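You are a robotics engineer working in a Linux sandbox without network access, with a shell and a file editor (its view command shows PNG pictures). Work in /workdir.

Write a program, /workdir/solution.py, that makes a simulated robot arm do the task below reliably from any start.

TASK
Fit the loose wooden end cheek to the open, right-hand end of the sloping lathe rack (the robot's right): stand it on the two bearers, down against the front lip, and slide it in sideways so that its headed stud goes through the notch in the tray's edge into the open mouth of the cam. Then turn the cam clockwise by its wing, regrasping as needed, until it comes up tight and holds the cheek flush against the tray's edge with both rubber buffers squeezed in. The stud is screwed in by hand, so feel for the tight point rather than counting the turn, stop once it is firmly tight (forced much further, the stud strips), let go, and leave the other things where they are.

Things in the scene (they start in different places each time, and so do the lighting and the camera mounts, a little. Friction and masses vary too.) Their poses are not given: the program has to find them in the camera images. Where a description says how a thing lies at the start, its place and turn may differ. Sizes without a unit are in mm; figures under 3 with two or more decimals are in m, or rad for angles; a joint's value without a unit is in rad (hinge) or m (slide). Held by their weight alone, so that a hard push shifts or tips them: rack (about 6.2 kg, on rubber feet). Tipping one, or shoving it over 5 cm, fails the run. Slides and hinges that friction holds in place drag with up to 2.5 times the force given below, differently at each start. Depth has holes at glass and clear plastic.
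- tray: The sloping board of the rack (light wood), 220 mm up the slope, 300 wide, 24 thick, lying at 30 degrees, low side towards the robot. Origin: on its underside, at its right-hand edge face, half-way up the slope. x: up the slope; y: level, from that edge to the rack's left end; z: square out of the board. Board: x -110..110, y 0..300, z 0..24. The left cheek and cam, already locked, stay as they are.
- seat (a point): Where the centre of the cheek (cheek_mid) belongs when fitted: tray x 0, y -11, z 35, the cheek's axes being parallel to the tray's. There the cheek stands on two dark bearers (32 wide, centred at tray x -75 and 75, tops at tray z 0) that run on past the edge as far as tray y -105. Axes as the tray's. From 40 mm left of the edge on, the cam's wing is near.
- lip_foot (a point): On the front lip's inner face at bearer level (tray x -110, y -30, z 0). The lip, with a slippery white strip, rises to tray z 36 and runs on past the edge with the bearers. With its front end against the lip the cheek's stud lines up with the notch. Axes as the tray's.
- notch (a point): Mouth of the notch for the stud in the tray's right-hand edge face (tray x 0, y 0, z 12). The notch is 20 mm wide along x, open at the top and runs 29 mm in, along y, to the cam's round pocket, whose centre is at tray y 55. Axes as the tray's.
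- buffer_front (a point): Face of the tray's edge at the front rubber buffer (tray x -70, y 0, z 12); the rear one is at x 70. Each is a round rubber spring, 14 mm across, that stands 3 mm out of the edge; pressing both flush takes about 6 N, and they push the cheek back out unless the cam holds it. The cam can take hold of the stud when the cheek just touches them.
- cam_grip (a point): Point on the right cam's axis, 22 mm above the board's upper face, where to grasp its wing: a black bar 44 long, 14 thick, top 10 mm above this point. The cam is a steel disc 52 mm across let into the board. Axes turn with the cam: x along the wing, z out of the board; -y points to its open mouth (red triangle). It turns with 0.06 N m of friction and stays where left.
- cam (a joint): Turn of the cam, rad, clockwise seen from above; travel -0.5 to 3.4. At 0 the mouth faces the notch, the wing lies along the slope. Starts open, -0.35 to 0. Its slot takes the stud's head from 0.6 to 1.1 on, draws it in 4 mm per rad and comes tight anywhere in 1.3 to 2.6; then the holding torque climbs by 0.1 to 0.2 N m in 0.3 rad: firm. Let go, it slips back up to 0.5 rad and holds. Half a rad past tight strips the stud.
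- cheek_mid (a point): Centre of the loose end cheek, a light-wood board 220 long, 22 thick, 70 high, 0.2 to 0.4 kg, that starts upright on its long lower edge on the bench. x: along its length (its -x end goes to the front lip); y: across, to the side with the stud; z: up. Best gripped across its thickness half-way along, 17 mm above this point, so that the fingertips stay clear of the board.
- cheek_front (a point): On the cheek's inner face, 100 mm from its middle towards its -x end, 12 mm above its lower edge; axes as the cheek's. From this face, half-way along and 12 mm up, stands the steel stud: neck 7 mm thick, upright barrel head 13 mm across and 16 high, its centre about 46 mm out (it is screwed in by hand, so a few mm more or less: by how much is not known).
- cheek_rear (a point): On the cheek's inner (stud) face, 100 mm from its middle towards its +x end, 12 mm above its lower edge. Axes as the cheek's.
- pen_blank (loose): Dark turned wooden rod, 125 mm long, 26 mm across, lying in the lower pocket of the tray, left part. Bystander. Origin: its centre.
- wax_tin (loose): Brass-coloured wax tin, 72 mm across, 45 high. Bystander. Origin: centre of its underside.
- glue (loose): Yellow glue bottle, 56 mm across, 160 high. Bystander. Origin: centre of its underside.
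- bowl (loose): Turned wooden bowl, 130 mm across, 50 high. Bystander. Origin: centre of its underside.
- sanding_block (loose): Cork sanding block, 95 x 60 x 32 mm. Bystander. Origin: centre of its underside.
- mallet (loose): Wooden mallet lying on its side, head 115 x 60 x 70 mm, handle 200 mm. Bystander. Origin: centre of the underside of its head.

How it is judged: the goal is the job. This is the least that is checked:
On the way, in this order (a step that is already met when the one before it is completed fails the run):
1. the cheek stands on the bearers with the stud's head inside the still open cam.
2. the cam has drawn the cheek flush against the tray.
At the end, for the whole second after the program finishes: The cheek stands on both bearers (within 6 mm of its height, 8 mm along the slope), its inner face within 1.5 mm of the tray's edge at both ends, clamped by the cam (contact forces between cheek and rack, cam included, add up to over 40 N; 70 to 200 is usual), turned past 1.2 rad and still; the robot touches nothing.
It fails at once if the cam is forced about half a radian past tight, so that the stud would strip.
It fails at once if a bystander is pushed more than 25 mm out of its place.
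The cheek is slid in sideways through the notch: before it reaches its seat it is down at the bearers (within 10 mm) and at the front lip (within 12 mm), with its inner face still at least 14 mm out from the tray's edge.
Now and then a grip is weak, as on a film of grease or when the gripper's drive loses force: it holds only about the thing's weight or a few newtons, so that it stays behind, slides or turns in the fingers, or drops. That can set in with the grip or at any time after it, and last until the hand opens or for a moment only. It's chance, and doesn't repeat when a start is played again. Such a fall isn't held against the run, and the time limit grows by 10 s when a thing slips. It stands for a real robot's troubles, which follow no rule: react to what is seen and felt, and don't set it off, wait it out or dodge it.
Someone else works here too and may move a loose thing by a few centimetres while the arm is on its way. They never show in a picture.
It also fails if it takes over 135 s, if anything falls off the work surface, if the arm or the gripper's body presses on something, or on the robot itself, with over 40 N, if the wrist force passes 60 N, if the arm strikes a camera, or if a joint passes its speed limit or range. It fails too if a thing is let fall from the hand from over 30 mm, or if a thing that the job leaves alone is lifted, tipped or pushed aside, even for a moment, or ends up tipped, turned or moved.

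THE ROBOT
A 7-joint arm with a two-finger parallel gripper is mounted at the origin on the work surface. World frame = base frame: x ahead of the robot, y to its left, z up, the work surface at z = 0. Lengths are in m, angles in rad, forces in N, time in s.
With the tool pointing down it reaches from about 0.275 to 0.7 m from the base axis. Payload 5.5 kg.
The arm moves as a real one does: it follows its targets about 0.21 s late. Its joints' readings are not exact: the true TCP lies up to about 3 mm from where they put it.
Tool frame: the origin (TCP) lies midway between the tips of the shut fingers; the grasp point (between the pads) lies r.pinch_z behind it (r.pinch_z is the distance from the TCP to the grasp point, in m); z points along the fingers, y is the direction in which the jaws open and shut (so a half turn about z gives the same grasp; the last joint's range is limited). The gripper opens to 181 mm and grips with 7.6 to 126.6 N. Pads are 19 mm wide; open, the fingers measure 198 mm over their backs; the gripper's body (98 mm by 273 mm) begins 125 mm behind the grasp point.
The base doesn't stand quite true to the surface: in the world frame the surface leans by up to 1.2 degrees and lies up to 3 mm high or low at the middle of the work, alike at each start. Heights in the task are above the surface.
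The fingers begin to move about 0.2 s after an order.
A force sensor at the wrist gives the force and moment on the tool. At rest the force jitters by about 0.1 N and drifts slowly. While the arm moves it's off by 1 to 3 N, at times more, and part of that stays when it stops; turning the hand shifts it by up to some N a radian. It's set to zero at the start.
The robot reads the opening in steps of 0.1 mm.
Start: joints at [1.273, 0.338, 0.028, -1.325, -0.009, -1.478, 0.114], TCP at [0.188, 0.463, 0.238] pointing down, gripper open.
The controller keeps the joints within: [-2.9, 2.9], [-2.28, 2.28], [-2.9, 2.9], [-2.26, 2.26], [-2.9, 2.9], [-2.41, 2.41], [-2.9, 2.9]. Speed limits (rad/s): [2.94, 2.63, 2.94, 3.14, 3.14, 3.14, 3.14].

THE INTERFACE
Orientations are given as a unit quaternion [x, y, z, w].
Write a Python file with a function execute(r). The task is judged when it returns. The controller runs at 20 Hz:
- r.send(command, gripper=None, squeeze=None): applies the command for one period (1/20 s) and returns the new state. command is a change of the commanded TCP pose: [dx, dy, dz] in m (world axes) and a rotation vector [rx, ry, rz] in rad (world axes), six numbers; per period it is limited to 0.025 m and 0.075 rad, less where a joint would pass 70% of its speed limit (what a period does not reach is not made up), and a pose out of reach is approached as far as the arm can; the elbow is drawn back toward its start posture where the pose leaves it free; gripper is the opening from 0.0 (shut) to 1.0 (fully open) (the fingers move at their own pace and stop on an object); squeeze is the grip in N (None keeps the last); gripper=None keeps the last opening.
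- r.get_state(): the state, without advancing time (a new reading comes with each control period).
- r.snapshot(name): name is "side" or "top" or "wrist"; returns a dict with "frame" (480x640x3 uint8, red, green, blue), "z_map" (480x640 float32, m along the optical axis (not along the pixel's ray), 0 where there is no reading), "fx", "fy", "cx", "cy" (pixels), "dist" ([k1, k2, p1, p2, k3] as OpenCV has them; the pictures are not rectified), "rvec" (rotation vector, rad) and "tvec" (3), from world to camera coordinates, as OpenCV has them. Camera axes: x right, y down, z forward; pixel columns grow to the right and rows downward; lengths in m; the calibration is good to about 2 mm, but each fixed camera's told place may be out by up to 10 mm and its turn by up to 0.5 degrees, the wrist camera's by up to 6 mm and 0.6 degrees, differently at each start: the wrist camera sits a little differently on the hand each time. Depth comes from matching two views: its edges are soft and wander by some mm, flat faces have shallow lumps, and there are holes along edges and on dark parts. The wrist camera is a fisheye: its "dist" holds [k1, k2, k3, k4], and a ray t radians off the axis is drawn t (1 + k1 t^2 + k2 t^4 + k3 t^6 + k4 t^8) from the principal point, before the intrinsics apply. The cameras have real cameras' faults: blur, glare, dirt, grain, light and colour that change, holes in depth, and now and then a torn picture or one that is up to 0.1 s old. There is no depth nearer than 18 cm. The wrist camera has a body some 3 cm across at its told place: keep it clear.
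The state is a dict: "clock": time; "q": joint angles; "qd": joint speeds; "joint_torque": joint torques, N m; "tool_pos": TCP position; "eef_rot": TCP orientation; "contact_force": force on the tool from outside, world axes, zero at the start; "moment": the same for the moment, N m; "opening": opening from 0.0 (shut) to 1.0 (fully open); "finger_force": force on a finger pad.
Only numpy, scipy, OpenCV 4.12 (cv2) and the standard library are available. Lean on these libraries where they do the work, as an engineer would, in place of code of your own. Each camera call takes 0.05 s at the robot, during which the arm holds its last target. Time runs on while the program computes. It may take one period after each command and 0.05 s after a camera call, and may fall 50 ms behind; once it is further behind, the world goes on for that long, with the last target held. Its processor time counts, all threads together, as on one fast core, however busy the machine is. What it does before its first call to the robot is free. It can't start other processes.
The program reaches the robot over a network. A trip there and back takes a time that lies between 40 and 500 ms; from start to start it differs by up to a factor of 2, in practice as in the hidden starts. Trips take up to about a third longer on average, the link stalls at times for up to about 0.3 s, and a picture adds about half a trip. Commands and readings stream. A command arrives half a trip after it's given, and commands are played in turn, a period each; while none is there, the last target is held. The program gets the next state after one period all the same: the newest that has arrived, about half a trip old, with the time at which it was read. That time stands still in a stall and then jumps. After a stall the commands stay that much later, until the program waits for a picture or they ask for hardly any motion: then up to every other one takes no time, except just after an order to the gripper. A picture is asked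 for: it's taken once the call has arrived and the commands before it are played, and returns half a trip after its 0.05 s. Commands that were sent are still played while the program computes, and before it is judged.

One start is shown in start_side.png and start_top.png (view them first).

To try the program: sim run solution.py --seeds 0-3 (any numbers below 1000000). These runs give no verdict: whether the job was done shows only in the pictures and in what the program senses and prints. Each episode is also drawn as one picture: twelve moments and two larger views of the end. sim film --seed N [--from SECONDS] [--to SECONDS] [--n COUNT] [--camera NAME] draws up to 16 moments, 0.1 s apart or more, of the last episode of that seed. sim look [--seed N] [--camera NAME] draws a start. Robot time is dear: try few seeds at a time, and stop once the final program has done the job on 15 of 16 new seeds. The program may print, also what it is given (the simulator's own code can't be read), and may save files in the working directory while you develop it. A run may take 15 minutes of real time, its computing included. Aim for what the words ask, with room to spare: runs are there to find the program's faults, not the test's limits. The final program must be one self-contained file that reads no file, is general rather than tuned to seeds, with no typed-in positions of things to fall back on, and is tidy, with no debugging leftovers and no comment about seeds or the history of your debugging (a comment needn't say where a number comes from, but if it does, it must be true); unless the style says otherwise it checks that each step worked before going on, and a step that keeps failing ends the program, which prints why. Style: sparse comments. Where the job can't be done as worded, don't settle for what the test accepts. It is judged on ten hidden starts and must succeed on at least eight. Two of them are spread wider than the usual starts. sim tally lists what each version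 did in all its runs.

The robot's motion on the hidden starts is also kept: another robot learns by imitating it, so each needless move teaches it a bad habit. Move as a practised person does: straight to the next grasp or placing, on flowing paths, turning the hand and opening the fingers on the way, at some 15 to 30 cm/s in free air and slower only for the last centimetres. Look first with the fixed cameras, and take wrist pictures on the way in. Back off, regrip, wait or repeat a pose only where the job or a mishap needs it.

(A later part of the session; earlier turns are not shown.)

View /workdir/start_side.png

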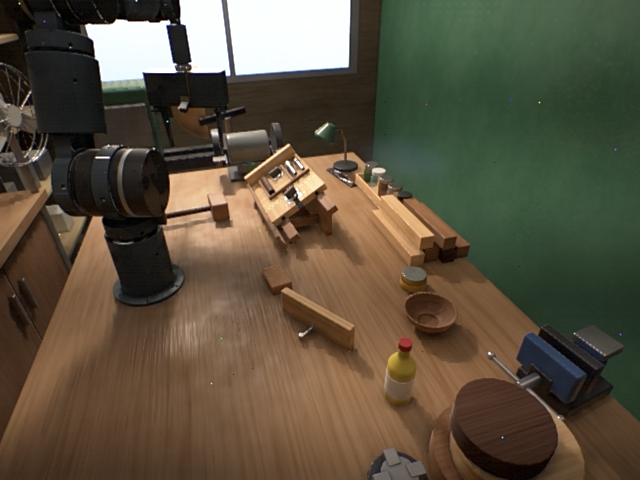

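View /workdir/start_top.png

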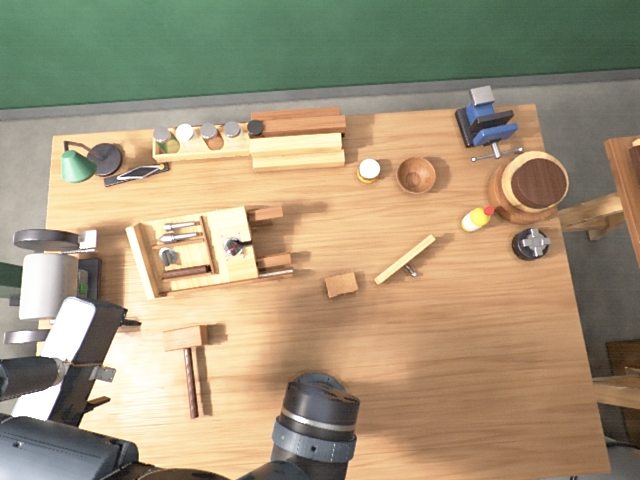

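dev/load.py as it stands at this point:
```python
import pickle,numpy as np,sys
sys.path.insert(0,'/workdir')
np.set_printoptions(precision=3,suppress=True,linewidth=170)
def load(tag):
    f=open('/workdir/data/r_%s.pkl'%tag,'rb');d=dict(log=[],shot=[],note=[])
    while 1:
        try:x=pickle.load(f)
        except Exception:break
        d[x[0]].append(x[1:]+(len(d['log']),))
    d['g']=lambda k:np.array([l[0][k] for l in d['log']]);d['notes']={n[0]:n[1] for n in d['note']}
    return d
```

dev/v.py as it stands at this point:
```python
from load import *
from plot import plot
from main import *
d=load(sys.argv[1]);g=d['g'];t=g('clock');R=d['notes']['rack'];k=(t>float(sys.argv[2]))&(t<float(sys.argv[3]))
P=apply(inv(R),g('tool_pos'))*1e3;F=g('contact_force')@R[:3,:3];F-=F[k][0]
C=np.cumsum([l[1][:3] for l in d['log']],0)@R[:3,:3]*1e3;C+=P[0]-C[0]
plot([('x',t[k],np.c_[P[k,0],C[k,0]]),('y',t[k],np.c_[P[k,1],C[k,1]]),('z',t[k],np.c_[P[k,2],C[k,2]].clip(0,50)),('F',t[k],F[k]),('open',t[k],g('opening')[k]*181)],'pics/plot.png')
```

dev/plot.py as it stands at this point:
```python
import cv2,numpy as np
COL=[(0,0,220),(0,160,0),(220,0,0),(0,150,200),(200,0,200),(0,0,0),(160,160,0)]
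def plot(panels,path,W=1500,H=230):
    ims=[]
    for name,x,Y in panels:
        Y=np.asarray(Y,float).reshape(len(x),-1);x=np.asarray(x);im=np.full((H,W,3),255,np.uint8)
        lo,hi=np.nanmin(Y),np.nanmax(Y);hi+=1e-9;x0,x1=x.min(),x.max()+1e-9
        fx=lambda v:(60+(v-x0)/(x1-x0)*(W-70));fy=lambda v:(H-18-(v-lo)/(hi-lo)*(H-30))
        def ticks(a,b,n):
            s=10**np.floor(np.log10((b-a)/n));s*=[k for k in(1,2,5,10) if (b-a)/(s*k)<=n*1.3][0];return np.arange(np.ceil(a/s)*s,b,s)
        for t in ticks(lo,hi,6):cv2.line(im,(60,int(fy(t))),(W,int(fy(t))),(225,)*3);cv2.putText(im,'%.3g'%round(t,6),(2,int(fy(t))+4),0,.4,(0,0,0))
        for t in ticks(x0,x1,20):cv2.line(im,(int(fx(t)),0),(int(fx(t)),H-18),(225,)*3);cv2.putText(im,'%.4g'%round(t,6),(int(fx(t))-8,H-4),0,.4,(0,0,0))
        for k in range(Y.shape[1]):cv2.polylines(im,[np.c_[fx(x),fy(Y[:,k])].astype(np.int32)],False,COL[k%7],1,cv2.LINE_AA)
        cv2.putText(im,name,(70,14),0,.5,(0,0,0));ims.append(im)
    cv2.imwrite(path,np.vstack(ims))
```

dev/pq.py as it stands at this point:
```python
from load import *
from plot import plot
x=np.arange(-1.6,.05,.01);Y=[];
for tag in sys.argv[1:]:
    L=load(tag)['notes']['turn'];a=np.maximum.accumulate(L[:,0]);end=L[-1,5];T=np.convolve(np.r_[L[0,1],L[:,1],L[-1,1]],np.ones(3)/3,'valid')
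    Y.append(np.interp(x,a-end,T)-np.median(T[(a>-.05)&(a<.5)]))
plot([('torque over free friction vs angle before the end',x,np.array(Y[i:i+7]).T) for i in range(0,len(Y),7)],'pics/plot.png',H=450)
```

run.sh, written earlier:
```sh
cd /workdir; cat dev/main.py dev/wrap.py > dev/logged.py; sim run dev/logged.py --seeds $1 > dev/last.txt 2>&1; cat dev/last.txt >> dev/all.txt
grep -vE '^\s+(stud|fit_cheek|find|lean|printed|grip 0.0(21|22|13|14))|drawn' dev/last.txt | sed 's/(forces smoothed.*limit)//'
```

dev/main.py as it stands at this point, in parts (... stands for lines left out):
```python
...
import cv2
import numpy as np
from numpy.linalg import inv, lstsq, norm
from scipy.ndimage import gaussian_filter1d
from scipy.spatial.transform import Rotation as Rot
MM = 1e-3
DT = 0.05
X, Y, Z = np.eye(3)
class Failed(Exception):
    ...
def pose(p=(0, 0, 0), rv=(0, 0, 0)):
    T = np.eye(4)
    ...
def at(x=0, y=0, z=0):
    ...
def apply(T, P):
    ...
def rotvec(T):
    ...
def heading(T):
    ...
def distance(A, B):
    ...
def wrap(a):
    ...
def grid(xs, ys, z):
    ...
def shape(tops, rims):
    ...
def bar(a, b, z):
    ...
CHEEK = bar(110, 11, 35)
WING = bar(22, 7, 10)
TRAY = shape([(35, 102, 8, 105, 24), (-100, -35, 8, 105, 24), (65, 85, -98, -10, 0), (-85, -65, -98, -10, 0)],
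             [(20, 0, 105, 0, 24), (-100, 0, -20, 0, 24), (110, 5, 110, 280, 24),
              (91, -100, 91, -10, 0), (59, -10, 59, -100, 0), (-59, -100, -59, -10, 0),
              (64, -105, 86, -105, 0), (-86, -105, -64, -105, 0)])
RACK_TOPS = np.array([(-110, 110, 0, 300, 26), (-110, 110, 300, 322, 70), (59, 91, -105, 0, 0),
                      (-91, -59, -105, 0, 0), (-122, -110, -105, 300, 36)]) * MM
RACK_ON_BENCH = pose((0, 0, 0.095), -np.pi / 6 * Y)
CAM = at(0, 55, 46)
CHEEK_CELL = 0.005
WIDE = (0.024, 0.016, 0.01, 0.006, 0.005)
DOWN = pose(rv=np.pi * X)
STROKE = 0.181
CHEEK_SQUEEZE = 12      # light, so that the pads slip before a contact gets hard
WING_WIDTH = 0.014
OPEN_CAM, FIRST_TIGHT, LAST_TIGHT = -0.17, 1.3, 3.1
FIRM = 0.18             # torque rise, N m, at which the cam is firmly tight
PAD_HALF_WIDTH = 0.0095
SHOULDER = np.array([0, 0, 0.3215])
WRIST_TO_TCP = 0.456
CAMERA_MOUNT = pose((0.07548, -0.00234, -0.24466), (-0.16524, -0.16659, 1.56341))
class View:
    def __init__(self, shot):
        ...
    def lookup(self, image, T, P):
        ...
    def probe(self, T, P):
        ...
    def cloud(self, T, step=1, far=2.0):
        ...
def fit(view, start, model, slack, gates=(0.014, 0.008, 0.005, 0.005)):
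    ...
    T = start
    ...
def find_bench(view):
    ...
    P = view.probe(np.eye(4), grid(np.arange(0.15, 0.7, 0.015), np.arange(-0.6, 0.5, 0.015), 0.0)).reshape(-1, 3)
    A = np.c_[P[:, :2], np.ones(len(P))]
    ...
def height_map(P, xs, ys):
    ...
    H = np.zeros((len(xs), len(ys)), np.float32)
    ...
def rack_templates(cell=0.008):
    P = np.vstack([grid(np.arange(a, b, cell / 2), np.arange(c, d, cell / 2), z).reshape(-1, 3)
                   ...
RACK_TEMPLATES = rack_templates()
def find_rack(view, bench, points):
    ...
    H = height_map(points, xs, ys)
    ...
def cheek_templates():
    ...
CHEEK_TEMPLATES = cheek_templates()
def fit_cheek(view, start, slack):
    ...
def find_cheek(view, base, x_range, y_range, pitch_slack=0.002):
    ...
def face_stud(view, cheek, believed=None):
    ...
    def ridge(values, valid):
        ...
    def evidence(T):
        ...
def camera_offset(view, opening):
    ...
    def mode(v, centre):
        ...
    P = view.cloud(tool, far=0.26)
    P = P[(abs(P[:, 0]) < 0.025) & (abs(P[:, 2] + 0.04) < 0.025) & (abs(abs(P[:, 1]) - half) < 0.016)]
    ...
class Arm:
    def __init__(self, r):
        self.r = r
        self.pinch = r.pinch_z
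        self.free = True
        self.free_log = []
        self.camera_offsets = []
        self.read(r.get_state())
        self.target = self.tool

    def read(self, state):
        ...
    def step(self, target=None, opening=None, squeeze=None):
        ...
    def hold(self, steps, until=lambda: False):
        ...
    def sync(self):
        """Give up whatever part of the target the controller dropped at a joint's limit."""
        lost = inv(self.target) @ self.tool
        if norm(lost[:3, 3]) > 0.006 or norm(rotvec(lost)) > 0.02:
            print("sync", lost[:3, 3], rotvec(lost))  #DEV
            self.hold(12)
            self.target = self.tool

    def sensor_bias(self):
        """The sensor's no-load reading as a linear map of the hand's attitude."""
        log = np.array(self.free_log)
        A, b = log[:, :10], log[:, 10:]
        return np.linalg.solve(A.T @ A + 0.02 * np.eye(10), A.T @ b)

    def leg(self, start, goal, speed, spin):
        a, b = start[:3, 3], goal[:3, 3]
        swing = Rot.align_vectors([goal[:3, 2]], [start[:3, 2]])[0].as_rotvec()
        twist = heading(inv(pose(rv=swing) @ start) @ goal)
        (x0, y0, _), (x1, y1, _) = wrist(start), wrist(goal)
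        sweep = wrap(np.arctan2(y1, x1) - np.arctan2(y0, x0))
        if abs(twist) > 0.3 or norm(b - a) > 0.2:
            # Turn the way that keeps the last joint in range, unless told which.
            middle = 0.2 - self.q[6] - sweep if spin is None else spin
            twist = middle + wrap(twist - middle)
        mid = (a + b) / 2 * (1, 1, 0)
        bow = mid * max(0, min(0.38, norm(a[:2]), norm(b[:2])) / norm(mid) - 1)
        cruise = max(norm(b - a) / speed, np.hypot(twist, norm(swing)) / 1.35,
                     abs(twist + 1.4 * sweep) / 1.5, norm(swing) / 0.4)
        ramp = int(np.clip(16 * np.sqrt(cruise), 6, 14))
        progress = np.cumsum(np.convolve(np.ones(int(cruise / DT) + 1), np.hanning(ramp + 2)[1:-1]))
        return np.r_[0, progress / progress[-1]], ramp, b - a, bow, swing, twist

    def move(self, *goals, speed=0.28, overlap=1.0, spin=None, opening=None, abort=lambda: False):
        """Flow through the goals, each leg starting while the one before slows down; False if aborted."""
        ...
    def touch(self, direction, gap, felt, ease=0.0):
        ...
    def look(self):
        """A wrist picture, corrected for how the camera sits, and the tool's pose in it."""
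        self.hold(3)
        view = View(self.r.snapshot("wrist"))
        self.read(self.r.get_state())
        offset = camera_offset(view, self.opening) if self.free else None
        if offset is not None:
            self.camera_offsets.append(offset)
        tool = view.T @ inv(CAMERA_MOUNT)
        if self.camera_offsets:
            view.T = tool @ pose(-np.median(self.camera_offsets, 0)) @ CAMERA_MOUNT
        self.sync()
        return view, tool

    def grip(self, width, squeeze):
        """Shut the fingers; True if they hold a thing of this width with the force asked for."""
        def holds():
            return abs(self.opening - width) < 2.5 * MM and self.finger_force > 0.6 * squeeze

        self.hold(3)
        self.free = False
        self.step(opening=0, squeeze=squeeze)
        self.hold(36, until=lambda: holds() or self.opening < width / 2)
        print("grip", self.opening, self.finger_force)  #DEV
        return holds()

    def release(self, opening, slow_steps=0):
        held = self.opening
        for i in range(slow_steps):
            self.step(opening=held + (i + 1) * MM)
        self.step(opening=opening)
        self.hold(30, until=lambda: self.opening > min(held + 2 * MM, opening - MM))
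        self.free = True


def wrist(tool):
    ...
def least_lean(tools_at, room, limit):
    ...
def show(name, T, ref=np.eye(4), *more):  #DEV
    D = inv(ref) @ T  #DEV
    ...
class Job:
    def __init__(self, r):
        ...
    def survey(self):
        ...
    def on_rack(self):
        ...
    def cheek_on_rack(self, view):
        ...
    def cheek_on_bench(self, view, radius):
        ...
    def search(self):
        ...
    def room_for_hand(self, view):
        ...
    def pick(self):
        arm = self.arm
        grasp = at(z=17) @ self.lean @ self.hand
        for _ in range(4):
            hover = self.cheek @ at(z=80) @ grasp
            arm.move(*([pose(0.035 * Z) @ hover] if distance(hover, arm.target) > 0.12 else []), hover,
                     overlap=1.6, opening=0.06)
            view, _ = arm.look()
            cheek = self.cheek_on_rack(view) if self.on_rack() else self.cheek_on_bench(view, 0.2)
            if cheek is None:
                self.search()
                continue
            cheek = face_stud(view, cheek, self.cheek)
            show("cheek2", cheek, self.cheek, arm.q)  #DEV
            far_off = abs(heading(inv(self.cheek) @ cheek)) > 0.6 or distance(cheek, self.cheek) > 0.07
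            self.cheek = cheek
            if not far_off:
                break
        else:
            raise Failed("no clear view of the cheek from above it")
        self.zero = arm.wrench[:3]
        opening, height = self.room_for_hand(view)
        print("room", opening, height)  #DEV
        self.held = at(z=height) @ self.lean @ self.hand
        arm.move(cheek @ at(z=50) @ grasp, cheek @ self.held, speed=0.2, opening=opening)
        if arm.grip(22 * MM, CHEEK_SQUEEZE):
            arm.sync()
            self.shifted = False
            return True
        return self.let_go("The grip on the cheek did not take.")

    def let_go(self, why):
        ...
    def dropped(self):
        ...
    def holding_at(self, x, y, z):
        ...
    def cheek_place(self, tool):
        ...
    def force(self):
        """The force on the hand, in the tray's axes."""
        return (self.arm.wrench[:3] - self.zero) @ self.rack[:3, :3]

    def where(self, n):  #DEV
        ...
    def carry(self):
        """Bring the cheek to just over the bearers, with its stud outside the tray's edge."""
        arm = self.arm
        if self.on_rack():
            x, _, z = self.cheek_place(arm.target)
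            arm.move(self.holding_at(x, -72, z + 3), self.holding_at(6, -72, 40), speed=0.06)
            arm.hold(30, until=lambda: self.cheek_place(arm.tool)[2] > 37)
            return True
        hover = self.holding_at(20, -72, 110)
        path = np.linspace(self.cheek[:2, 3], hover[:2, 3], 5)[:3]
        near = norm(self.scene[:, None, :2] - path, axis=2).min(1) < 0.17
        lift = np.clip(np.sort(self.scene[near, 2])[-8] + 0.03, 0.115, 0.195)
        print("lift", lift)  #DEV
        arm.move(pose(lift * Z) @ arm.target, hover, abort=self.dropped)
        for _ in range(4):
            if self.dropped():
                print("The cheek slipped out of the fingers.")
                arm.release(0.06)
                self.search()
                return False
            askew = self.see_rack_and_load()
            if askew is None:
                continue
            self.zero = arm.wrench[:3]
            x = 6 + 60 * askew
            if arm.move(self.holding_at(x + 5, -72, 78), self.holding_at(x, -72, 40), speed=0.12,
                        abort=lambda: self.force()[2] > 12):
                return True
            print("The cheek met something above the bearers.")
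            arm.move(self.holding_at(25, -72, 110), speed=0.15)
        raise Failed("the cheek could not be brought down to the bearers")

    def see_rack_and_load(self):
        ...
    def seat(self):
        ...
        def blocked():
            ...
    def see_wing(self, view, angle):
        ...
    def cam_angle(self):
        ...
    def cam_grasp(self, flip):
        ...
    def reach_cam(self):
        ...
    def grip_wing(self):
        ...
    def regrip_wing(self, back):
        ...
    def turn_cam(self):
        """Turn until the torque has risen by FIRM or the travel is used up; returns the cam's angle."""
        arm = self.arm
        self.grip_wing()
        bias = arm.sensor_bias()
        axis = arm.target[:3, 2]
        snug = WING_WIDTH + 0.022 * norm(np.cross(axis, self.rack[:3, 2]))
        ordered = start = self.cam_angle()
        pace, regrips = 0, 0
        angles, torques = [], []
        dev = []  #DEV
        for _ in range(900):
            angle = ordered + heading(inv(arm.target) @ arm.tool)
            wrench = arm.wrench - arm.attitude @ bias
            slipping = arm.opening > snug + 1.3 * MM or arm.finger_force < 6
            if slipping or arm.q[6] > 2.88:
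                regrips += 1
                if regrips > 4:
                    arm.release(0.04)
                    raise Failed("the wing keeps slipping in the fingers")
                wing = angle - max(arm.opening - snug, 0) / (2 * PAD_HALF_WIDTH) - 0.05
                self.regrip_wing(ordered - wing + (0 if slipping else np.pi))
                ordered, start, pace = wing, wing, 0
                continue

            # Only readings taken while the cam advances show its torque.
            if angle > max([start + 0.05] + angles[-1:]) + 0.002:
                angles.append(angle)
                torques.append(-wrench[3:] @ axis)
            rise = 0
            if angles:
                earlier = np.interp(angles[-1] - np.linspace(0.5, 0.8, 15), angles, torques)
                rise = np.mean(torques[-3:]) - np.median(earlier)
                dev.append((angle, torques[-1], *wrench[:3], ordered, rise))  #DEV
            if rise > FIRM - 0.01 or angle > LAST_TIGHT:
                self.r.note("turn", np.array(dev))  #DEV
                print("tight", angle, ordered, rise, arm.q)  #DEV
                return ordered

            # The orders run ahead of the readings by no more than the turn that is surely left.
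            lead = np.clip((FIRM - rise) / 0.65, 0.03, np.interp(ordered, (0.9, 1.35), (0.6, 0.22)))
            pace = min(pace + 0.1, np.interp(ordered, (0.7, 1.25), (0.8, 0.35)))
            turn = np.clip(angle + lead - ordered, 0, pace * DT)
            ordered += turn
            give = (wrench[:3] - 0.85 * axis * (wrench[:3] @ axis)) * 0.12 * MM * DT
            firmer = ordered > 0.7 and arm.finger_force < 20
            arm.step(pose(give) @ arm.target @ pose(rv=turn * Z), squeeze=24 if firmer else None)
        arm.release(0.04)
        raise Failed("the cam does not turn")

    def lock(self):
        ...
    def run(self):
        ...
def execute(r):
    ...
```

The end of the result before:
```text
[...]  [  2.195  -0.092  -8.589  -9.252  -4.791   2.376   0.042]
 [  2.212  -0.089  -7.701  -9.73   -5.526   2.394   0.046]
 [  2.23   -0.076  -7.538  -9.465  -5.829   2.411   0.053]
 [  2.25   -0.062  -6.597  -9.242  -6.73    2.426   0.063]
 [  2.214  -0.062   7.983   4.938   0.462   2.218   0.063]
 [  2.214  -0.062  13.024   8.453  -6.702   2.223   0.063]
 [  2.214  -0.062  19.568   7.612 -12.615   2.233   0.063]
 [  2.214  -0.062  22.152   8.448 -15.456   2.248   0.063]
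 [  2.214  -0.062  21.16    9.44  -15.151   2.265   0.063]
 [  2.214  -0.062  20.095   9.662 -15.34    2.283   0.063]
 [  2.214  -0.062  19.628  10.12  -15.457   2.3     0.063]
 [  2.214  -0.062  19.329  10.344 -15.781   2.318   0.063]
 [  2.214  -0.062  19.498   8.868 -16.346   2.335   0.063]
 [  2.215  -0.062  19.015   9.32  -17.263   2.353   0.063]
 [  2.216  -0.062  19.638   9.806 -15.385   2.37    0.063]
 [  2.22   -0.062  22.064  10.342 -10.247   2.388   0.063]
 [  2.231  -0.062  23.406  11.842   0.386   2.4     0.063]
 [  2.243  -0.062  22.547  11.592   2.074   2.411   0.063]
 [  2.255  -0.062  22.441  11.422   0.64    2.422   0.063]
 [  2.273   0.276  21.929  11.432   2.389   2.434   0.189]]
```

```bash
cd /workdir; cat > dev/v.py <<'E'
from load import *
from main import *
import glob
def skew(v):return np.cross(np.eye(3)[None],v[:,None,:]).transpose(0,2,1)*-1
for f in sorted(glob.glob('data/r_*.pkl')):
    d=load(f[7:13]);g=d['g'];t=g('clock')
    if 'turn' not in d['notes']:continue
    R=Rot.from_quat(g('eef_rot')).as_matrix();op=g('opening')*.181;free=(op>.034)&(g('finger_force')==0);M=g('moment');F=g('contact_force')
    I=np.tile(np.eye(3),(len(t),1,1));tilted=R[:,2,2]>-.95
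    grav=np.cross(R.transpose(0,2,1),Z).transpose(0,2,1)
    spin=np.arctan2((R[:,:,0]@d['notes']['rack'][:3,1]),(R[:,:,0]@d['notes']['rack'][:3,0]))
    train=free&(~tilted|(abs(spin)<.35))&(t<[s[2]['clock'] for s in d['shot']][3]);test=free&tilted&(abs(spin)>.8)
    if test.sum()<5:continue
    out=[]
    for A in (np.concatenate([R,I],2),np.concatenate([R,I,grav],2),np.concatenate([R-R[0],grav-grav[0]],2),np.concatenate([R,I,grav,skew(R[:,:,2])],2)):
        def sol(k):
            a=A[k].reshape(-1,A.shape[2]);return np.linalg.solve(a.T@a+.02*np.eye(A.shape[2]),a.T@M[k].ravel())
        for k in (free,train):
            e=((M-A@sol(k))*R[:,:,2]).sum(1)[test];out.append(e.std())
    A=np.concatenate([R,I],2);x=np.linalg.lstsq(A[train].reshape(-1,6),F[train].ravel(),rcond=None)[0]
    print(f[7:13],'raw %.3f'%(M*R[:,:,2]).sum(1)[test].std(),np.array(out),'F',(F-A@x)[test].mean(0).round(1),sol(free) if 0 else '')
E
python3 dev/v.py
```

```text
011589 raw 0.070 [0.071 0.075 0.017 0.089 0.027 0.098 0.006 0.07 ] F [-0.1 -2.3 -0.3] 
039049 raw 0.043 [0.043 0.043 0.005 0.042 0.018 0.102 0.005 0.061] F [ 0.5 -0.4  0.2] 
039914 raw 0.005 [0.005 0.005 0.005 0.021 0.007 0.015 0.005 0.021] F [ 0.1 -0.3 -0.2] 
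053799 raw 0.093 [0.1   0.103 0.012 0.074 0.035 0.376 0.012 0.144] F [ 0.2 -0.1 -0.2] 
054068 raw 0.009 [0.009 0.009 0.005 0.03  0.007 0.039 0.005 0.008] F [ 0.1 -0.2 -0. ] 
056344 raw 0.011 [0.01  0.01  0.007 0.021 0.008 0.03  0.005 0.018] F [ 0.3 -0.   0.1] 
060549 raw 0.032 [0.031 0.031 0.005 0.049 0.009 0.047 0.005 0.046] F [ 0.3 -0.6 -0.1] 
062306 raw 0.015 [0.013 0.013 0.007 0.01  0.006 0.021 0.006 0.017] F [-0.   0.1 -0. ] 
066789 raw 0.007 [0.007 0.007 0.005 0.029 0.006 0.021 0.005 0.01 ] F [ 0.2 -0.3  0.1] 
069942 raw 0.006 [0.006 0.006 0.006 0.006 0.006 0.006 0.006 0.006] F [ 0.6  0.1 -0.4] 
071679 raw 0.020 [0.023 0.02  0.041 0.164 0.072 0.203 0.004 0.051] F [-1.2 -1.1 -0.8] 
071783 raw 0.003 [0.003 0.003 0.003 0.003 0.003 0.003 0.003 0.003] F [ 0.3  0.4 -0.3] 
076850 raw 0.007 [0.007 0.007 0.005 0.021 0.005 0.008 0.005 0.006] F [-1.4 -1.4 -0.9] 
076951 raw 0.043 [0.043 0.044 0.007 0.132 0.014 0.133 0.005 0.095] F [0.9 0.4 0.5] 
082316 raw 0.010 [0.009 0.009 0.01  0.009 0.01  0.01  0.009 0.009] F [ 0.1  0.7 -0.5] 
083259 raw 0.028 [0.027 0.028 0.007 0.033 0.006 0.062 0.007 0.017] F [ 0.4 -0.1  0.1] 
084660 raw 0.011 [0.012 0.011 0.006 0.056 0.006 0.05  0.005 0.057] F [-0.3 -0.  -0.3] 
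085411 raw 0.053 [0.052 0.053 0.019 0.099 0.032 0.085 0.006 0.038] F [ 0.1 -0.7 -0.1] 
099583 raw 0.017 [0.016 0.017 0.005 0.036 0.004 0.048 0.005 0.017] F [ 0.5 -0.4  0.2] 
108532 raw 0.039 [0.04  0.039 0.006 0.035 0.007 0.044 0.007 0.04 ] F [ 0.  -0.1 -0.1]
```

```bash
cd /workdir; cat > dev/v.py <<'E'
from load import *
from main import *
import glob
for f in sorted(glob.glob('data/r_*.pkl')):
    d=load(f[7:13]);g=d['g'];t=g('clock')
    if 'turn' not in d['notes']:continue
    R=Rot.from_quat(g('eef_rot')).as_matrix();op=g('opening')*.181;free=(op>.034)&(g('finger_force')==0);M=g('moment');F=g('contact_force')
    grav=np.cross(R.transpose(0,2,1),Z).transpose(0,2,1)
    A=R-R[0];b=np.linalg.lstsq(A[free].reshape(-1,3),F[free].ravel(),rcond=None)[0];Fb=A@b
    B=np.concatenate([A,grav-grav[0],np.cross(R[:,:,2],Fb)[...,None]],2)
    x=np.linalg.lstsq(B[free].reshape(-1,7),M[free].ravel(),rcond=None)[0];e=np.einsum('nij,ni->nj',R,M-B@x)[free]
    print(f[7:13],'b',b.round(1),'resF',(F-Fb)[free].std().round(2),'m',x[:3],'p',x[3:6],'L',x[6].round(3),'res',e.std(0))
E
python3 dev/v.py
```

```text
011589 b [-2.8  4.5 -3.9] resF 0.75 m [-0.044  0.083  0.013] p [-0.151  0.116 -1.729] L -0.024 res [0.036 0.025 0.006]
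039049 b [-1.1  3.3 -3.1] resF 0.64 m [ 0.171 -0.022  0.02 ] p [ 0.04   0.168 -1.682] L 0.026 res [0.026 0.029 0.024]
039914 b [ 0.  -1.1  0.7] resF 0.79 m [-0.025  0.024 -0.033] p [-0.025 -0.021 -1.689] L 0.045 res [0.023 0.027 0.007]
053799 b [ 2.4 -2.1 -5.8] resF 0.72 m [ 0.003 -0.014  0.013] p [-0.258  0.255 -0.933] L 0.174 res [0.039 0.033 0.084]
054068 b [-3.3 -2.  -1.7] resF 0.68 m [ 0.022 -0.004  0.025] p [-0.065 -0.037 -1.753] L 0.007 res [0.029 0.025 0.006]
056344 b [ 0.8 -1.3 -3.5] resF 0.67 m [ 0.007  0.011 -0.009] p [ 0.006 -0.023 -1.763] L -0.017 res [0.029 0.024 0.005]
060549 b [-1.8  0.9 -5.7] resF 0.66 m [-0.023  0.066 -0.01 ] p [-0.104  0.004 -1.797] L 0.019 res [0.025 0.028 0.005]
062306 b [ 0.3 -1.1 -2.2] resF 0.7 m [-0.041  0.042  0.011] p [-0.053  0.    -1.581] L 0.013 res [0.022 0.029 0.012]
066789 b [-0.4 -0.2  0.3] resF 0.74 m [0.008 0.013 0.002] p [-0.007  0.005 -1.673] L -0.034 res [0.032 0.023 0.007]
069942 b [-4.1  0.6  1.9] resF 0.73 m [-0.433  0.521 -0.049] p [-0.308 -0.532 -1.875] L 0.082 res [0.041 0.031 0.022]
071679 b [ 7.6 -1.5  0.6] resF 0.63 m [-0.06   0.026  0.001] p [-0.137 -0.048 -1.706] L 0.047 res [0.029 0.023 0.006]
071783 b [-2.1  2.2  3.2] resF 0.78 m [ 0.048 -0.039 -0.026] p [ 0.087  0.008 -1.727] L 0.023 res [0.041 0.04  0.033]
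076850 b [ 1.4  0.5 -0.2] resF 0.69 m [-0.029  0.027 -0.005] p [-0.013 -0.029 -1.684] L 0.008 res [0.03  0.028 0.004]
076951 b [-2.   0.4 -2.1] resF 0.61 m [ 0.048  0.032 -0.013] p [-0.074  0.067 -1.713] L -0.022 res [0.03  0.029 0.01 ]
082316 b [ 1.  -1.8 -0.7] resF 0.73 m [-0.122  0.081  0.002] p [-0.104 -0.066 -1.677] L 0.021 res [0.03  0.029 0.048]
083259 b [ 2.6  0.9 -3. ] resF 0.62 m [ 0.078 -0.052 -0.022] p [ 0.083  0.094 -1.71 ] L -0.002 res [0.034 0.027 0.011]
084660 b [0.4 1.4 0.4] resF 0.68 m [-0.125  0.053 -0.003] p [-0.033 -0.077 -1.657] L -0.046 res [0.027 0.026 0.012]
085411 b [-1.6 -1.   0.9] resF 0.7 m [-0.232  0.093 -0.066] p [ 0.144 -0.06  -1.71 ] L 0.168 res [0.03  0.026 0.007]
099583 b [-0.1  1.9 -0.6] resF 0.65 m [-0.01   0.007  0.001] p [ 0.004 -0.063 -1.659] L 0.023 res [0.03  0.023 0.008]
108532 b [-0.6 -0.6  4.3] resF 0.7 m [-0.258  0.058 -0.017] p [ 0.079 -0.12  -2.552] L 0.224 res [0.024 0.022 0.009]
```

```bash
cd /workdir; cat > dev/v.py <<'E'
from load import *
from main import *
from plot import plot
P=[]
for tag in sys.argv[1:]:
    d=load(tag);g=d['g'];t=g('clock')
    R=Rot.from_quat(g('eef_rot')).as_matrix();M=g('moment');Mz=(M*R[:,:,2]).sum(1)
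    P+=[(tag+' Mz, q7/10, gx/2, gy/2',t,np.c_[Mz.clip(-.5,.5),g('q')[:,6]/10,R[:,2,0]/2,R[:,2,1]/2])]
plot(P,'pics/plot.png',H=330)
E
python3 dev/v.py 053799 039049 071783 069942 011589
```

View /workdir/pics/plot.png

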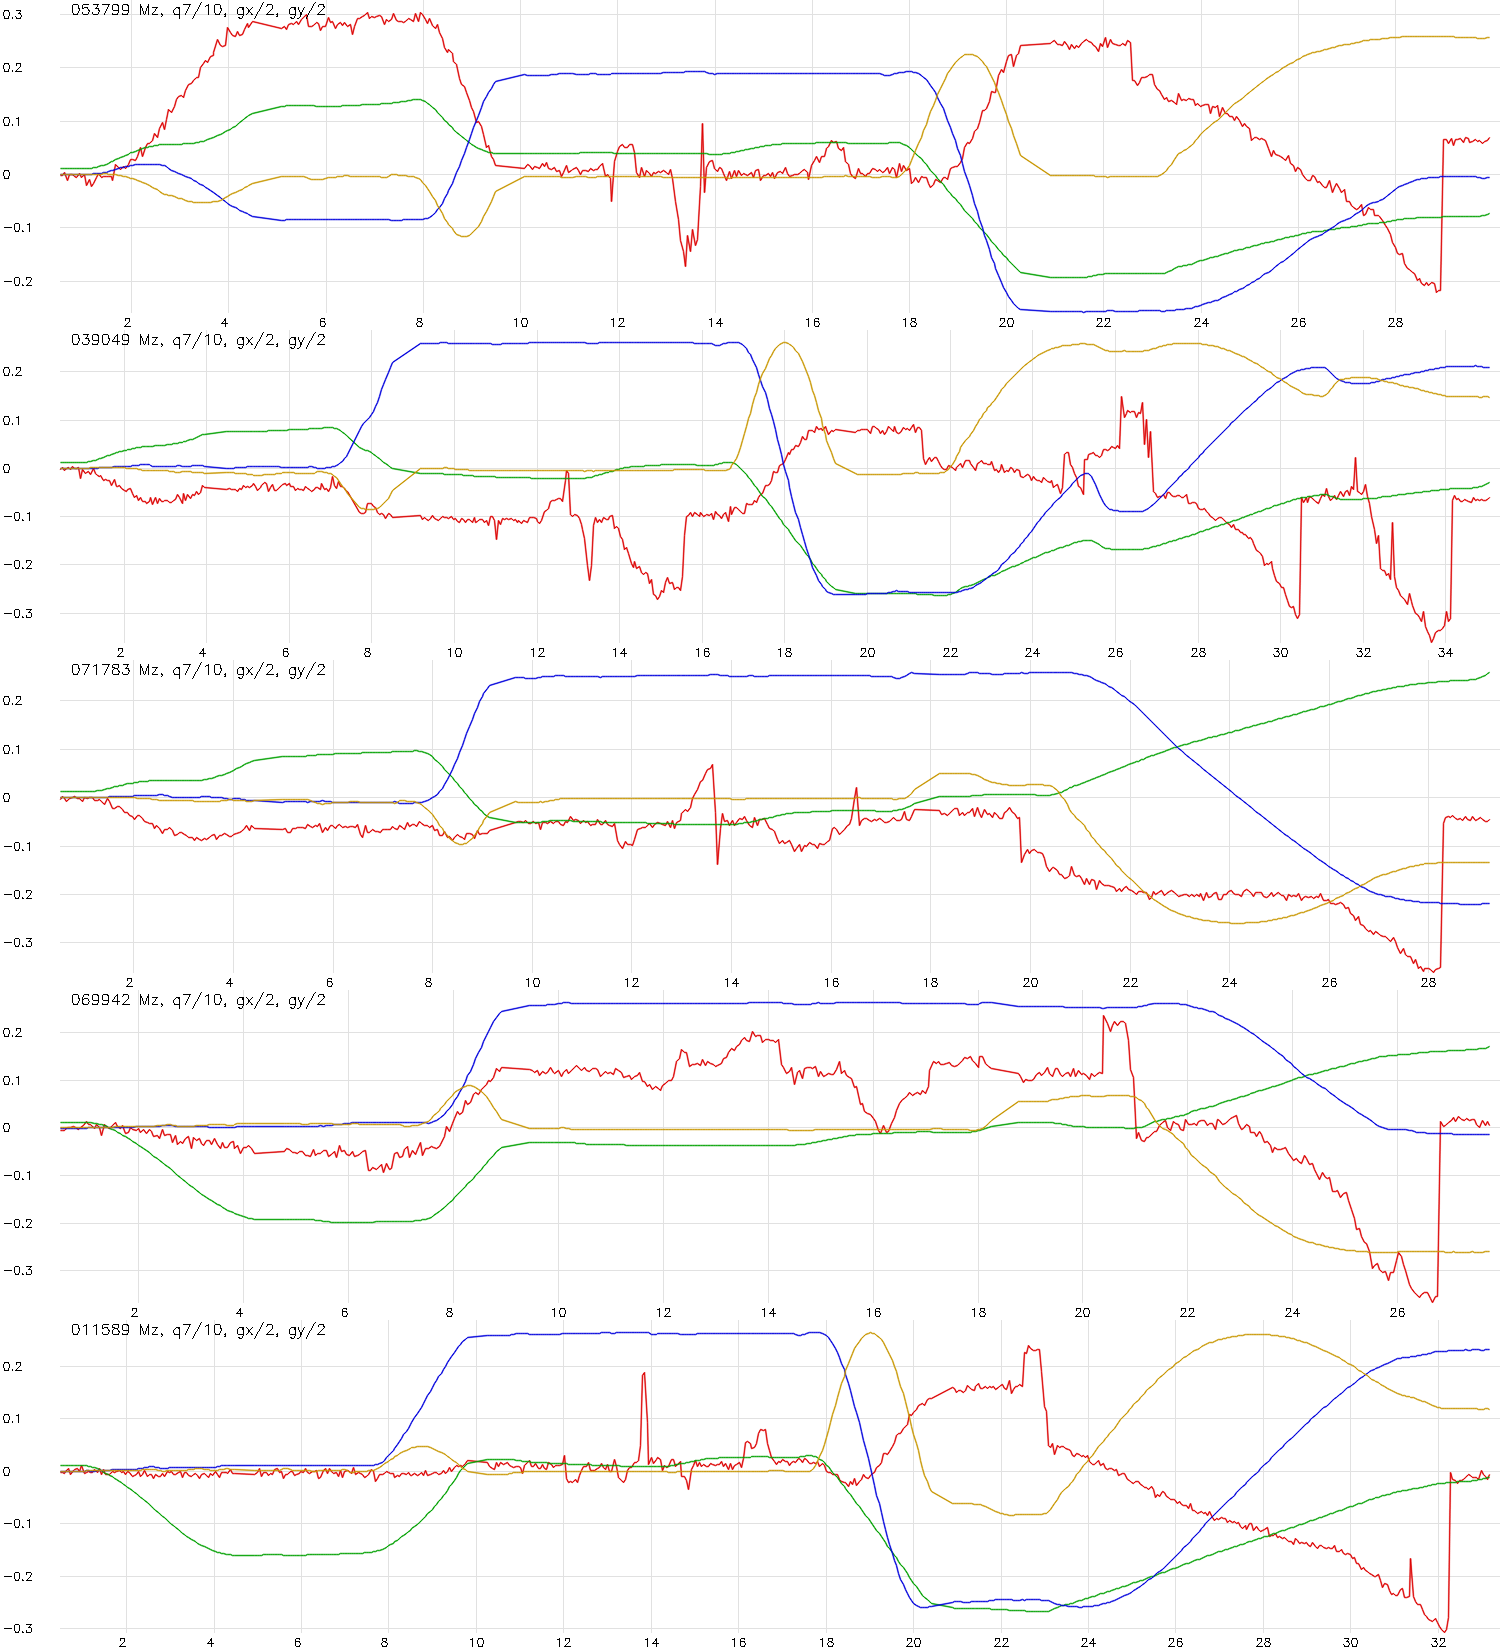

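```bash
cd /workdir; cat > dev/v.py <<'E'
from load import *
from main import *
import glob
for f in sorted(glob.glob('data/r_*.pkl')):
    d=load(f[7:13]);g=d['g'];t=g('clock')
    if 'turn' not in d['notes']:continue
    R=Rot.from_quat(g('eef_rot')).as_matrix();op=g('opening')*.181;free=(op>.034)&(g('finger_force')==0);M=g('moment');F=g('contact_force')
    A=R-R[0];b=np.linalg.lstsq(A[free].reshape(-1,3),F[free].ravel(),rcond=None)[0];Ft=np.einsum('nij,ni->nj',R,A@b);Mz=(M*R[:,:,2]).sum(1)
    o=[]
    for B in (np.c_[Ft[:,:2]],np.c_[Ft[:,:2],R[:,2,:2]],np.c_[Ft,R[:,2,:2]]):
        x=np.linalg.lstsq(B[free],Mz[free],rcond=None)[0];o+=[x,(Mz-B@x)[free].std().round(4)]
    print(f[7:13],b.round(1),*o)
E
python3 dev/v.py
```

```text
011589 [-2.8  4.5 -3.9] [-0.004  0.015] 0.005 [-0.003  0.016  0.014 -0.016] 0.0048 [-0.009  0.039  0.071  0.179  0.21 ] 0.0047
039049 [-1.1  3.3 -3.1] [0.019 0.006] 0.0077 [ 0.017  0.005 -0.026 -0.015] 0.0063 [ 0.019  0.007  0.006 -0.001  0.003] 0.0056
039914 [ 0.  -1.1  0.7] [ 0.009 -0.002] 0.0074 [ 0.007 -0.001  0.004 -0.025] 0.0064 [ 0.008 -0.004 -0.018 -0.    -0.003] 0.0052
053799 [ 2.4 -2.1 -5.8] [ 0.033 -0.021] 0.0106 [ 0.031 -0.022 -0.017 -0.028] 0.0096 [ 0.027 -0.021 -0.088 -0.024 -0.033] 0.0073
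054068 [-3.3 -2.  -1.7] [-0.004 -0.008] 0.0056 [-0.002 -0.011 -0.023 -0.015] 0.005 [-0.01  -0.024 -0.047 -0.071  0.065] 0.0049
056344 [ 0.8 -1.3 -3.5] [-0.009  0.005] 0.0057 [-0.014  0.005 -0.017 -0.002] 0.0045 [-0.013  0.004 -0.124 -0.014 -0.003] 0.0044
060549 [-1.8  0.9 -5.7] [-0.008  0.013] 0.0058 [-0.007  0.012  0.006 -0.019] 0.005 [-0.013  0.02   0.026  0.005  0.045] 0.005
062306 [ 0.3 -1.1 -2.2] [ 0.021 -0.003] 0.0061 [ 0.019 -0.004  0.003 -0.01 ] 0.006 [ 0.017 -0.01  -0.061  0.012 -0.012] 0.0056
066789 [-0.4 -0.2  0.3] [-0.008 -0.002] 0.0076 [-0.006 -0.003 -0.005 -0.014] 0.0072 [-0.013 -0.005 -0.054 -0.004  0.008] 0.0049
069942 [-4.1  0.6  1.9] [ 0.004 -0.042] 0.0074 [ 0.009 -0.04   0.039 -0.072] 0.0074 [ 0.002 -0.039 -0.031  0.069 -0.026] 0.0074
071679 [ 7.6 -1.5  0.6] [0.008 0.003] 0.0059 [ 0.008  0.004 -0.013 -0.018] 0.0043 [ 0.008  0.004 -0.008 -0.024 -0.017] 0.0043
071783 [-2.1  2.2  3.2] [0.02  0.012] 0.0076 [ 0.019  0.011 -0.03   0.08 ] 0.0053 [ 0.019  0.011 -0.022 -0.032  0.087] 0.0053
076850 [ 1.4  0.5 -0.2] [-0.008  0.006] 0.0051 [-0.009  0.009 -0.008 -0.01 ] 0.0043 [0.006 0.018 0.045 0.    0.04 ] 0.0043
076951 [-2.   0.4 -2.1] [-0.007  0.022] 0.0062 [-0.005  0.027  0.026 -0.009] 0.0053 [-0.007  0.021  0.017 -0.    -0.008] 0.0053
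082316 [ 1.  -1.8 -0.7] [0.036 0.004] 0.0089 [ 0.036 -0.    -0.024  0.053] 0.0068 [ 0.036 -0.002 -0.029  0.013  0.016] 0.0067
083259 [ 2.6  0.9 -3. ] [ 0.005 -0.021] 0.0076 [ 0.001 -0.017 -0.03  -0.017] 0.0051 [-0.004 -0.016 -0.008 -0.059 -0.033] 0.005
084660 [0.4 1.4 0.4] [-0.018 -0.001] 0.0058 [-0.017 -0.001  0.008 -0.008] 0.0057 [-0.017  0.002  0.013  0.005  0.009] 0.0051
085411 [-1.6 -1.   0.9] [0.032 0.027] 0.007 [ 0.037  0.019 -0.038  0.005] 0.0067 [-0.028 -0.036 -0.166  0.094  0.331] 0.0066
099583 [-0.1  1.9 -0.6] [-0.016 -0.006] 0.0053 [-0.018 -0.006 -0.011 -0.011] 0.0043 [-0.018 -0.006  0.001 -0.01  -0.01 ] 0.0043
108532 [-0.6 -0.6  4.3] [0.021 0.007] 0.0059 [ 0.019  0.012  0.01  -0.033] 0.0057 [ 0.018  0.008 -0.009  0.012  0.   ] 0.0051
```

```bash
cd /workdir; cat > dev/v.py <<'E'
from load import *
from main import *
import glob
for f in sorted(glob.glob('data/r_*.pkl')):
    d=load(f[7:13]);g=d['g'];t=g('clock')
    if 'turn' not in d['notes']:continue
    R=Rot.from_quat(g('eef_rot')).as_matrix();op=g('opening')*.181;free=(op>.034)&(g('finger_force')==0);M=g('moment');F=g('contact_force')
    ts=[s[2]['clock'] for s in d['shot']];carry=(t>ts[1])&(t<ts[2])&(g('tool_pos')[:,2]>.12)
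    spin=np.arctan2((R[:,:,0]@d['notes']['rack'][:3,1]),(R[:,:,0]@d['notes']['rack'][:3,0]));tilted=R[:,2,2]>-.95
    train=free&(~tilted|(abs(spin)<.35))&(t<ts[3]);test=free&tilted&(abs(spin)>.5);o=[]
    Mz=(M*R[:,:,2]).sum(1);A=R-R[0]
    def ridge(A,b,l):return np.linalg.solve(A.T@A+l*np.eye(A.shape[1]),A.T@b)
    for k in (train,train|carry,free|carry):
        b=ridge(A[k,:2].reshape(-1,3),F[k,:2].ravel(),.2);Ft=np.einsum('nij,ni->nj',R,A@b)
        B=np.c_[Ft[:,:2]*.03,R[:,2,:2]*.02];e=Mz-B@ridge(B[k],Mz[k],.015**2)
        o+=[e[test].std().round(3),abs((F-A@b)[test].mean(0)).max().round(1)]
    print(f[7:13],'raw %.3f'%Mz[test].std(),*o)
E
python3 dev/v.py 2>/dev/null
```

```text
011589 raw 0.073 0.005 1.2 0.007 0.3 0.005 0.1
039049 raw 0.060 0.009 0.2 0.01 0.1 0.006 0.2
039914 raw 0.005 0.006 0.4 0.005 0.4 0.005 0.3
053799 raw 0.098 0.012 0.1 0.012 0.2 0.008 0.1
054068 raw 0.010 0.007 1.3 0.006 1.5 0.005 0.2
056344 raw 0.012 0.015 0.2 0.008 0.2 0.005 0.2
060549 raw 0.031 0.006 0.4 0.007 0.2 0.005 0.2
062306 raw 0.015 0.008 0.1 0.01 0.1 0.006 0.1
066789 raw 0.007 0.008 0.2 0.007 0.3 0.005 0.3
069942 raw 0.006 0.006 0.8 0.006 0.9 0.006 0.6
071679 raw 0.020 0.019 0.4 0.006 0.5 0.004 0.2
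071783 raw 0.003 0.003 0.4 0.003 0.4 0.003 0.3
076850 raw 0.009 0.01 0.5 0.004 0.5 0.004 0.3
076951 raw 0.043 0.007 0.9 0.008 1.1 0.005 0.2
082316 raw 0.010 0.009 0.5 0.009 0.5 0.009 0.4
083259 raw 0.026 0.013 0.3 0.021 0.4 0.005 0.2
084660 raw 0.012 0.006 0.4 0.005 0.4 0.005 0.2
085411 raw 0.052 0.024 0.3 0.017 0.3 0.007 0.1
099583 raw 0.019 0.013 0.4 0.006 0.4 0.004 0.3
108532 raw 0.041 0.005 0.3 0.006 0.2 0.006 0.3
```

```bash
cd /workdir; python3 - <<'E'
s=open('dev/main.py').read()
def sub(a,b,new):
    global s
    i=s.index(a);j=s.index(b,i);s=s[:i]+new+s[j:]
def rep(a,b):
    global s
    assert a in s,a
    s=s.replace(a,b)
sub("        self.free = True\n        self.free_log","    def step(",'''        self.free_above = 0.0       # the hand touches nothing while it is higher than this
        self.free_log = []
        self.camera_offsets = []
        self.read(r.get_state())
        self.home = self.target = self.tool

    def read(self, state):
        self.q, self.finger_force = state["q"], state["finger_force"]
        self.tool = pose(state["tool_pos"], Rot.from_quat(state["eef_rot"]).as_rotvec())
        self.opening = state["opening"] * STROKE
        self.force = np.asarray(state["contact_force"])
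        self.twist = np.asarray(state["moment"]) @ self.tool[:3, 2]
        if self.tool[2, 3] > self.free_above:
            self.free_log.append((self.tool[:3, :3], self.force, self.twist))

''')
sub("    def sensor_bias","    def leg(",'''    def sensor_bias(self):
        """A map from the hand's attitude to the force, and the torque about its axis, read without a load.

        The force's bias turns with the hand, and the torque's follows from it as from a pull off the axis.
        """
        def ridge(A, b, weight):
            return np.linalg.solve(A.T @ A + weight * np.eye(A.shape[1]), A.T @ b)

        def force_bias(R):
            return (R - self.home[:3, :3]) @ pull

        def levers(R):
            across = np.einsum("...ij,...i->...j", R, force_bias(R))[..., :2]
            return np.concatenate([0.03 * across, 0.02 * R[..., 2, :2]], -1)

        attitudes, forces, twists = map(np.array, zip(*self.free_log))
        pull = ridge((attitudes - self.home[:3, :3])[:, :2].reshape(-1, 3), forces[:, :2].ravel(), 0.2)
        gains = ridge(levers(attitudes), twists, 2e-4)
        return lambda R: (force_bias(R), levers(R) @ gains)

''')
rep("if self.free else None","if self.opening > 0.03 else None")
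rep("        self.free = False\n","        self.free_above = np.inf\n")
rep("        self.free = True\n","        self.free_above = 0.0\n")
rep("arm.wrench[:3]\n","arm.force\n")
rep("(self.arm.wrench[:3] - self.zero)","(self.arm.force - self.zero)")
rep('''        arm.move(pose(lift * Z) @ arm.target, hover, abort=self.dropped)
''','''        arm.free_above = arm.target[2, 3] + 0.06
        arm.move(pose(lift * Z) @ arm.target, hover, abort=self.dropped)
        arm.free_above = np.inf
''')
rep('''            wrench = arm.wrench - arm.attitude @ bias
''','''            force_bias, twist_bias = bias(arm.tool[:3, :3])
            force = arm.force - force_bias
''')
rep("torques.append(-wrench[3:] @ axis)","torques.append(twist_bias - arm.twist)")
rep("*wrench[:3]","*force")
rep("(wrench[:3] - 0.85 * axis * (wrench[:3] @ axis))","(force - 0.85 * axis * (force @ axis))")
open('dev/main.py','w').write(s)
E
grep -n "wrench\|\.free\b" dev/main.py; sh dev/run.sh 30,45,61,63,65 | grep -vE "wing \[|room 0.06 17|inhand|rack2|cheek2"; python3 dev/pq.py $(grep tag dev/last.txt | awk '{print $2}')
```

View /workdir/pics/plot.png

```text
seed 30: ran (31.05 s, 0.17 s of it while the program computed)
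  peaks : {'wrist_N': 29.92, 'joint_speed': 0.25}
    tag 082316
    rack [598.1 -27.5  85.7] [  1.4 -30.7   2.4]
    cheek [ 413.5 -360.5   20.9] [  0.7  -0.5 -51.9]
    lift 0.115
    down [  4.1 -71.6  33.9] [-4.4  2.3 24.6] 12.0917
    lip [ -0.9 -71.6  35.6] [8.  0.6 1. ] 13.5917
    in [ -0.5 -11.7  35.8] [ 2.5 -4.1 -1.3] 16.5333
    cheek3 [ -1.4 -12.7  34.8] [ 0.4596  0.1179 -0.264  -2.0493 -0.1107 -0.433   0.0094]
    tight 1.899976918263156 1.9456504621495025 0.17405519874395953 [ 0.6359  0.3702 -0.5503 -1.9187  0.3773 -0.3715  1.7092]
    Cheek fitted: the cam came firm at 1.95 rad and holds at 1.90 rad.
seed 45: ran (37.97 s, 0.28 s of it while the program computed)
  peaks : {'wrist_N': 22.93, 'joint_speed': 0.39}
    tag 088637
    rack [515.8 -43.5  96.2] [  2.5 -31.    7.8]
    cheek [ 481.4 -354.7   33.5] [   1.6   -0.5 -135.3]
    lift 0.154409310564769
    The cheek slipped out of the fingers.
    lift 0.15323266965452517
    down [  2.4 -70.4  34.8] [-2.1  4.6 23.8] 18.8583
    lip [  0.8 -72.1  37. ] [6.5 0.2 0.9] 20.2583
    in [  2.3 -11.9  36.5] [ 6.6 -2.8  1.9] 23.2083
    cheek3 [ -1.2 -13.3  34.8] [ 0.2447 -0.0973 -0.094  -2.1683 -0.0241 -0.6146 -0.2958]
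    tight 1.7174445521568513 1.7625020657416488 0.1810343617270623 [ 0.5738  0.1269 -0.4325 -2.1176  0.104  -0.4526  1.6519]
    Cheek fitted: the cam came firm at 1.76 rad and holds at 1.60 rad.
seed 61: ran (31.06 s, 0.12 s of it while the program computed)
  peaks : {'wrist_N': 26.41, 'joint_speed': 0.39}; upsets: ['cheek was moved 24 mm at 3.7 s']
    tag 094189
    rack [595.5 182.5  96.3] [  1.3 -30.7   4.7]
    cheek [ 520.9 -313.6   31.4] [ 0.2 -0.9 11.9]
    lift 0.115
    down [  5.7 -72.3  34.2] [-4.1  1.  27.6] 11.5917
    lip [  0.4 -71.2  36. ] [ 9.7 -0.7  2.5] 12.95
    in [  0.9 -11.8  35.7] [ 0.9 -4.8  8.6] 15.8
    cheek3 [  0.7 -13.4  34.7] [ 0.7575  0.1849 -0.0497 -2.0125 -0.568  -0.5646 -2.4333]
    tight 1.6668599911740312 1.6896844566560634 0.17800138596058113 [ 1.1622  0.5369 -0.6388 -1.8084  0.0814 -0.4127 -0.9632]
    Cheek fitted: the cam came firm at 1.69 rad and holds at 1.66 rad.
seed 63: ran (36.08 s, 0.11 s of it while the program computed)
  peaks : {'wrist_N': 24.07, 'joint_speed': 0.39}; upsets: ['cheek was moved 30 mm at 3.9 s']
    tag 074135
    rack [538.4 231.1 102.7] [  0.8 -30.2   0.3]
    cheek [ 493.6 -323.9   41.1] [  0.3  -0.6 -32.8]
    lift 0.115
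    down [  6.3 -72.6  34.7] [-2.7 -1.8 25.2] 12.65
    lip [  0.2 -71.2  36.7] [13.8 -1.1  3.3] 14.05
    in [  0.7 -11.9  36.3] [ 2.6 -4.7  7.6] 17.0
    cheek3 [  0.4 -13.3  35.4] [ 0.9623  0.222  -0.0377 -1.9894 -0.6857 -0.6931 -1.9228]
    tight 2.4712614235316313 2.5022833354937246 0.1743615140284718 [ 1.3733  0.6032 -0.6743 -1.7705 -0.0661 -0.5051  0.2326]
    Cheek fitted: the cam came firm at 2.50 rad and holds at 2.41 rad.
seed 65: ran (34.02 s, 0.16 s of it while the program computed)
  peaks : {'wrist_N': 27.21, 'joint_speed': 0.39}; upsets: ['cheek was moved 23 mm at 4.0 s']
    tag 018070
    rack [627.5  87.  100.8] [ -1.  -30.5  -6.3]
    cheek [ 473.5 -392.5   31.1] [ -1.4  -1.  174.6]
    lift 0.18204666545343026
    down [  5.7 -72.2  34.3] [-4.7  0.3 27.7] 12.8917
    lip [ -0.8 -71.6  35.9] [ 7.  -0.9  0.9] 14.0917
    in [ -0.  -11.8  36. ] [ 4.4 -7.1 12.5] 16.8833
    cheek3 [  1.  -13.7  34.7] [ 0.595   0.2086 -0.0397 -2.0006 -0.6235 -0.578  -2.2747]
    tight 2.5192535647492327 2.547064115280753 0.17369809919423004 [ 1.0077  0.5849 -0.6674 -1.7502  0.1151 -0.4558 -0.088 ]
    Cheek fitted: the cam came firm at 2.55 rad and holds at 2.54 rad.
5 run
```

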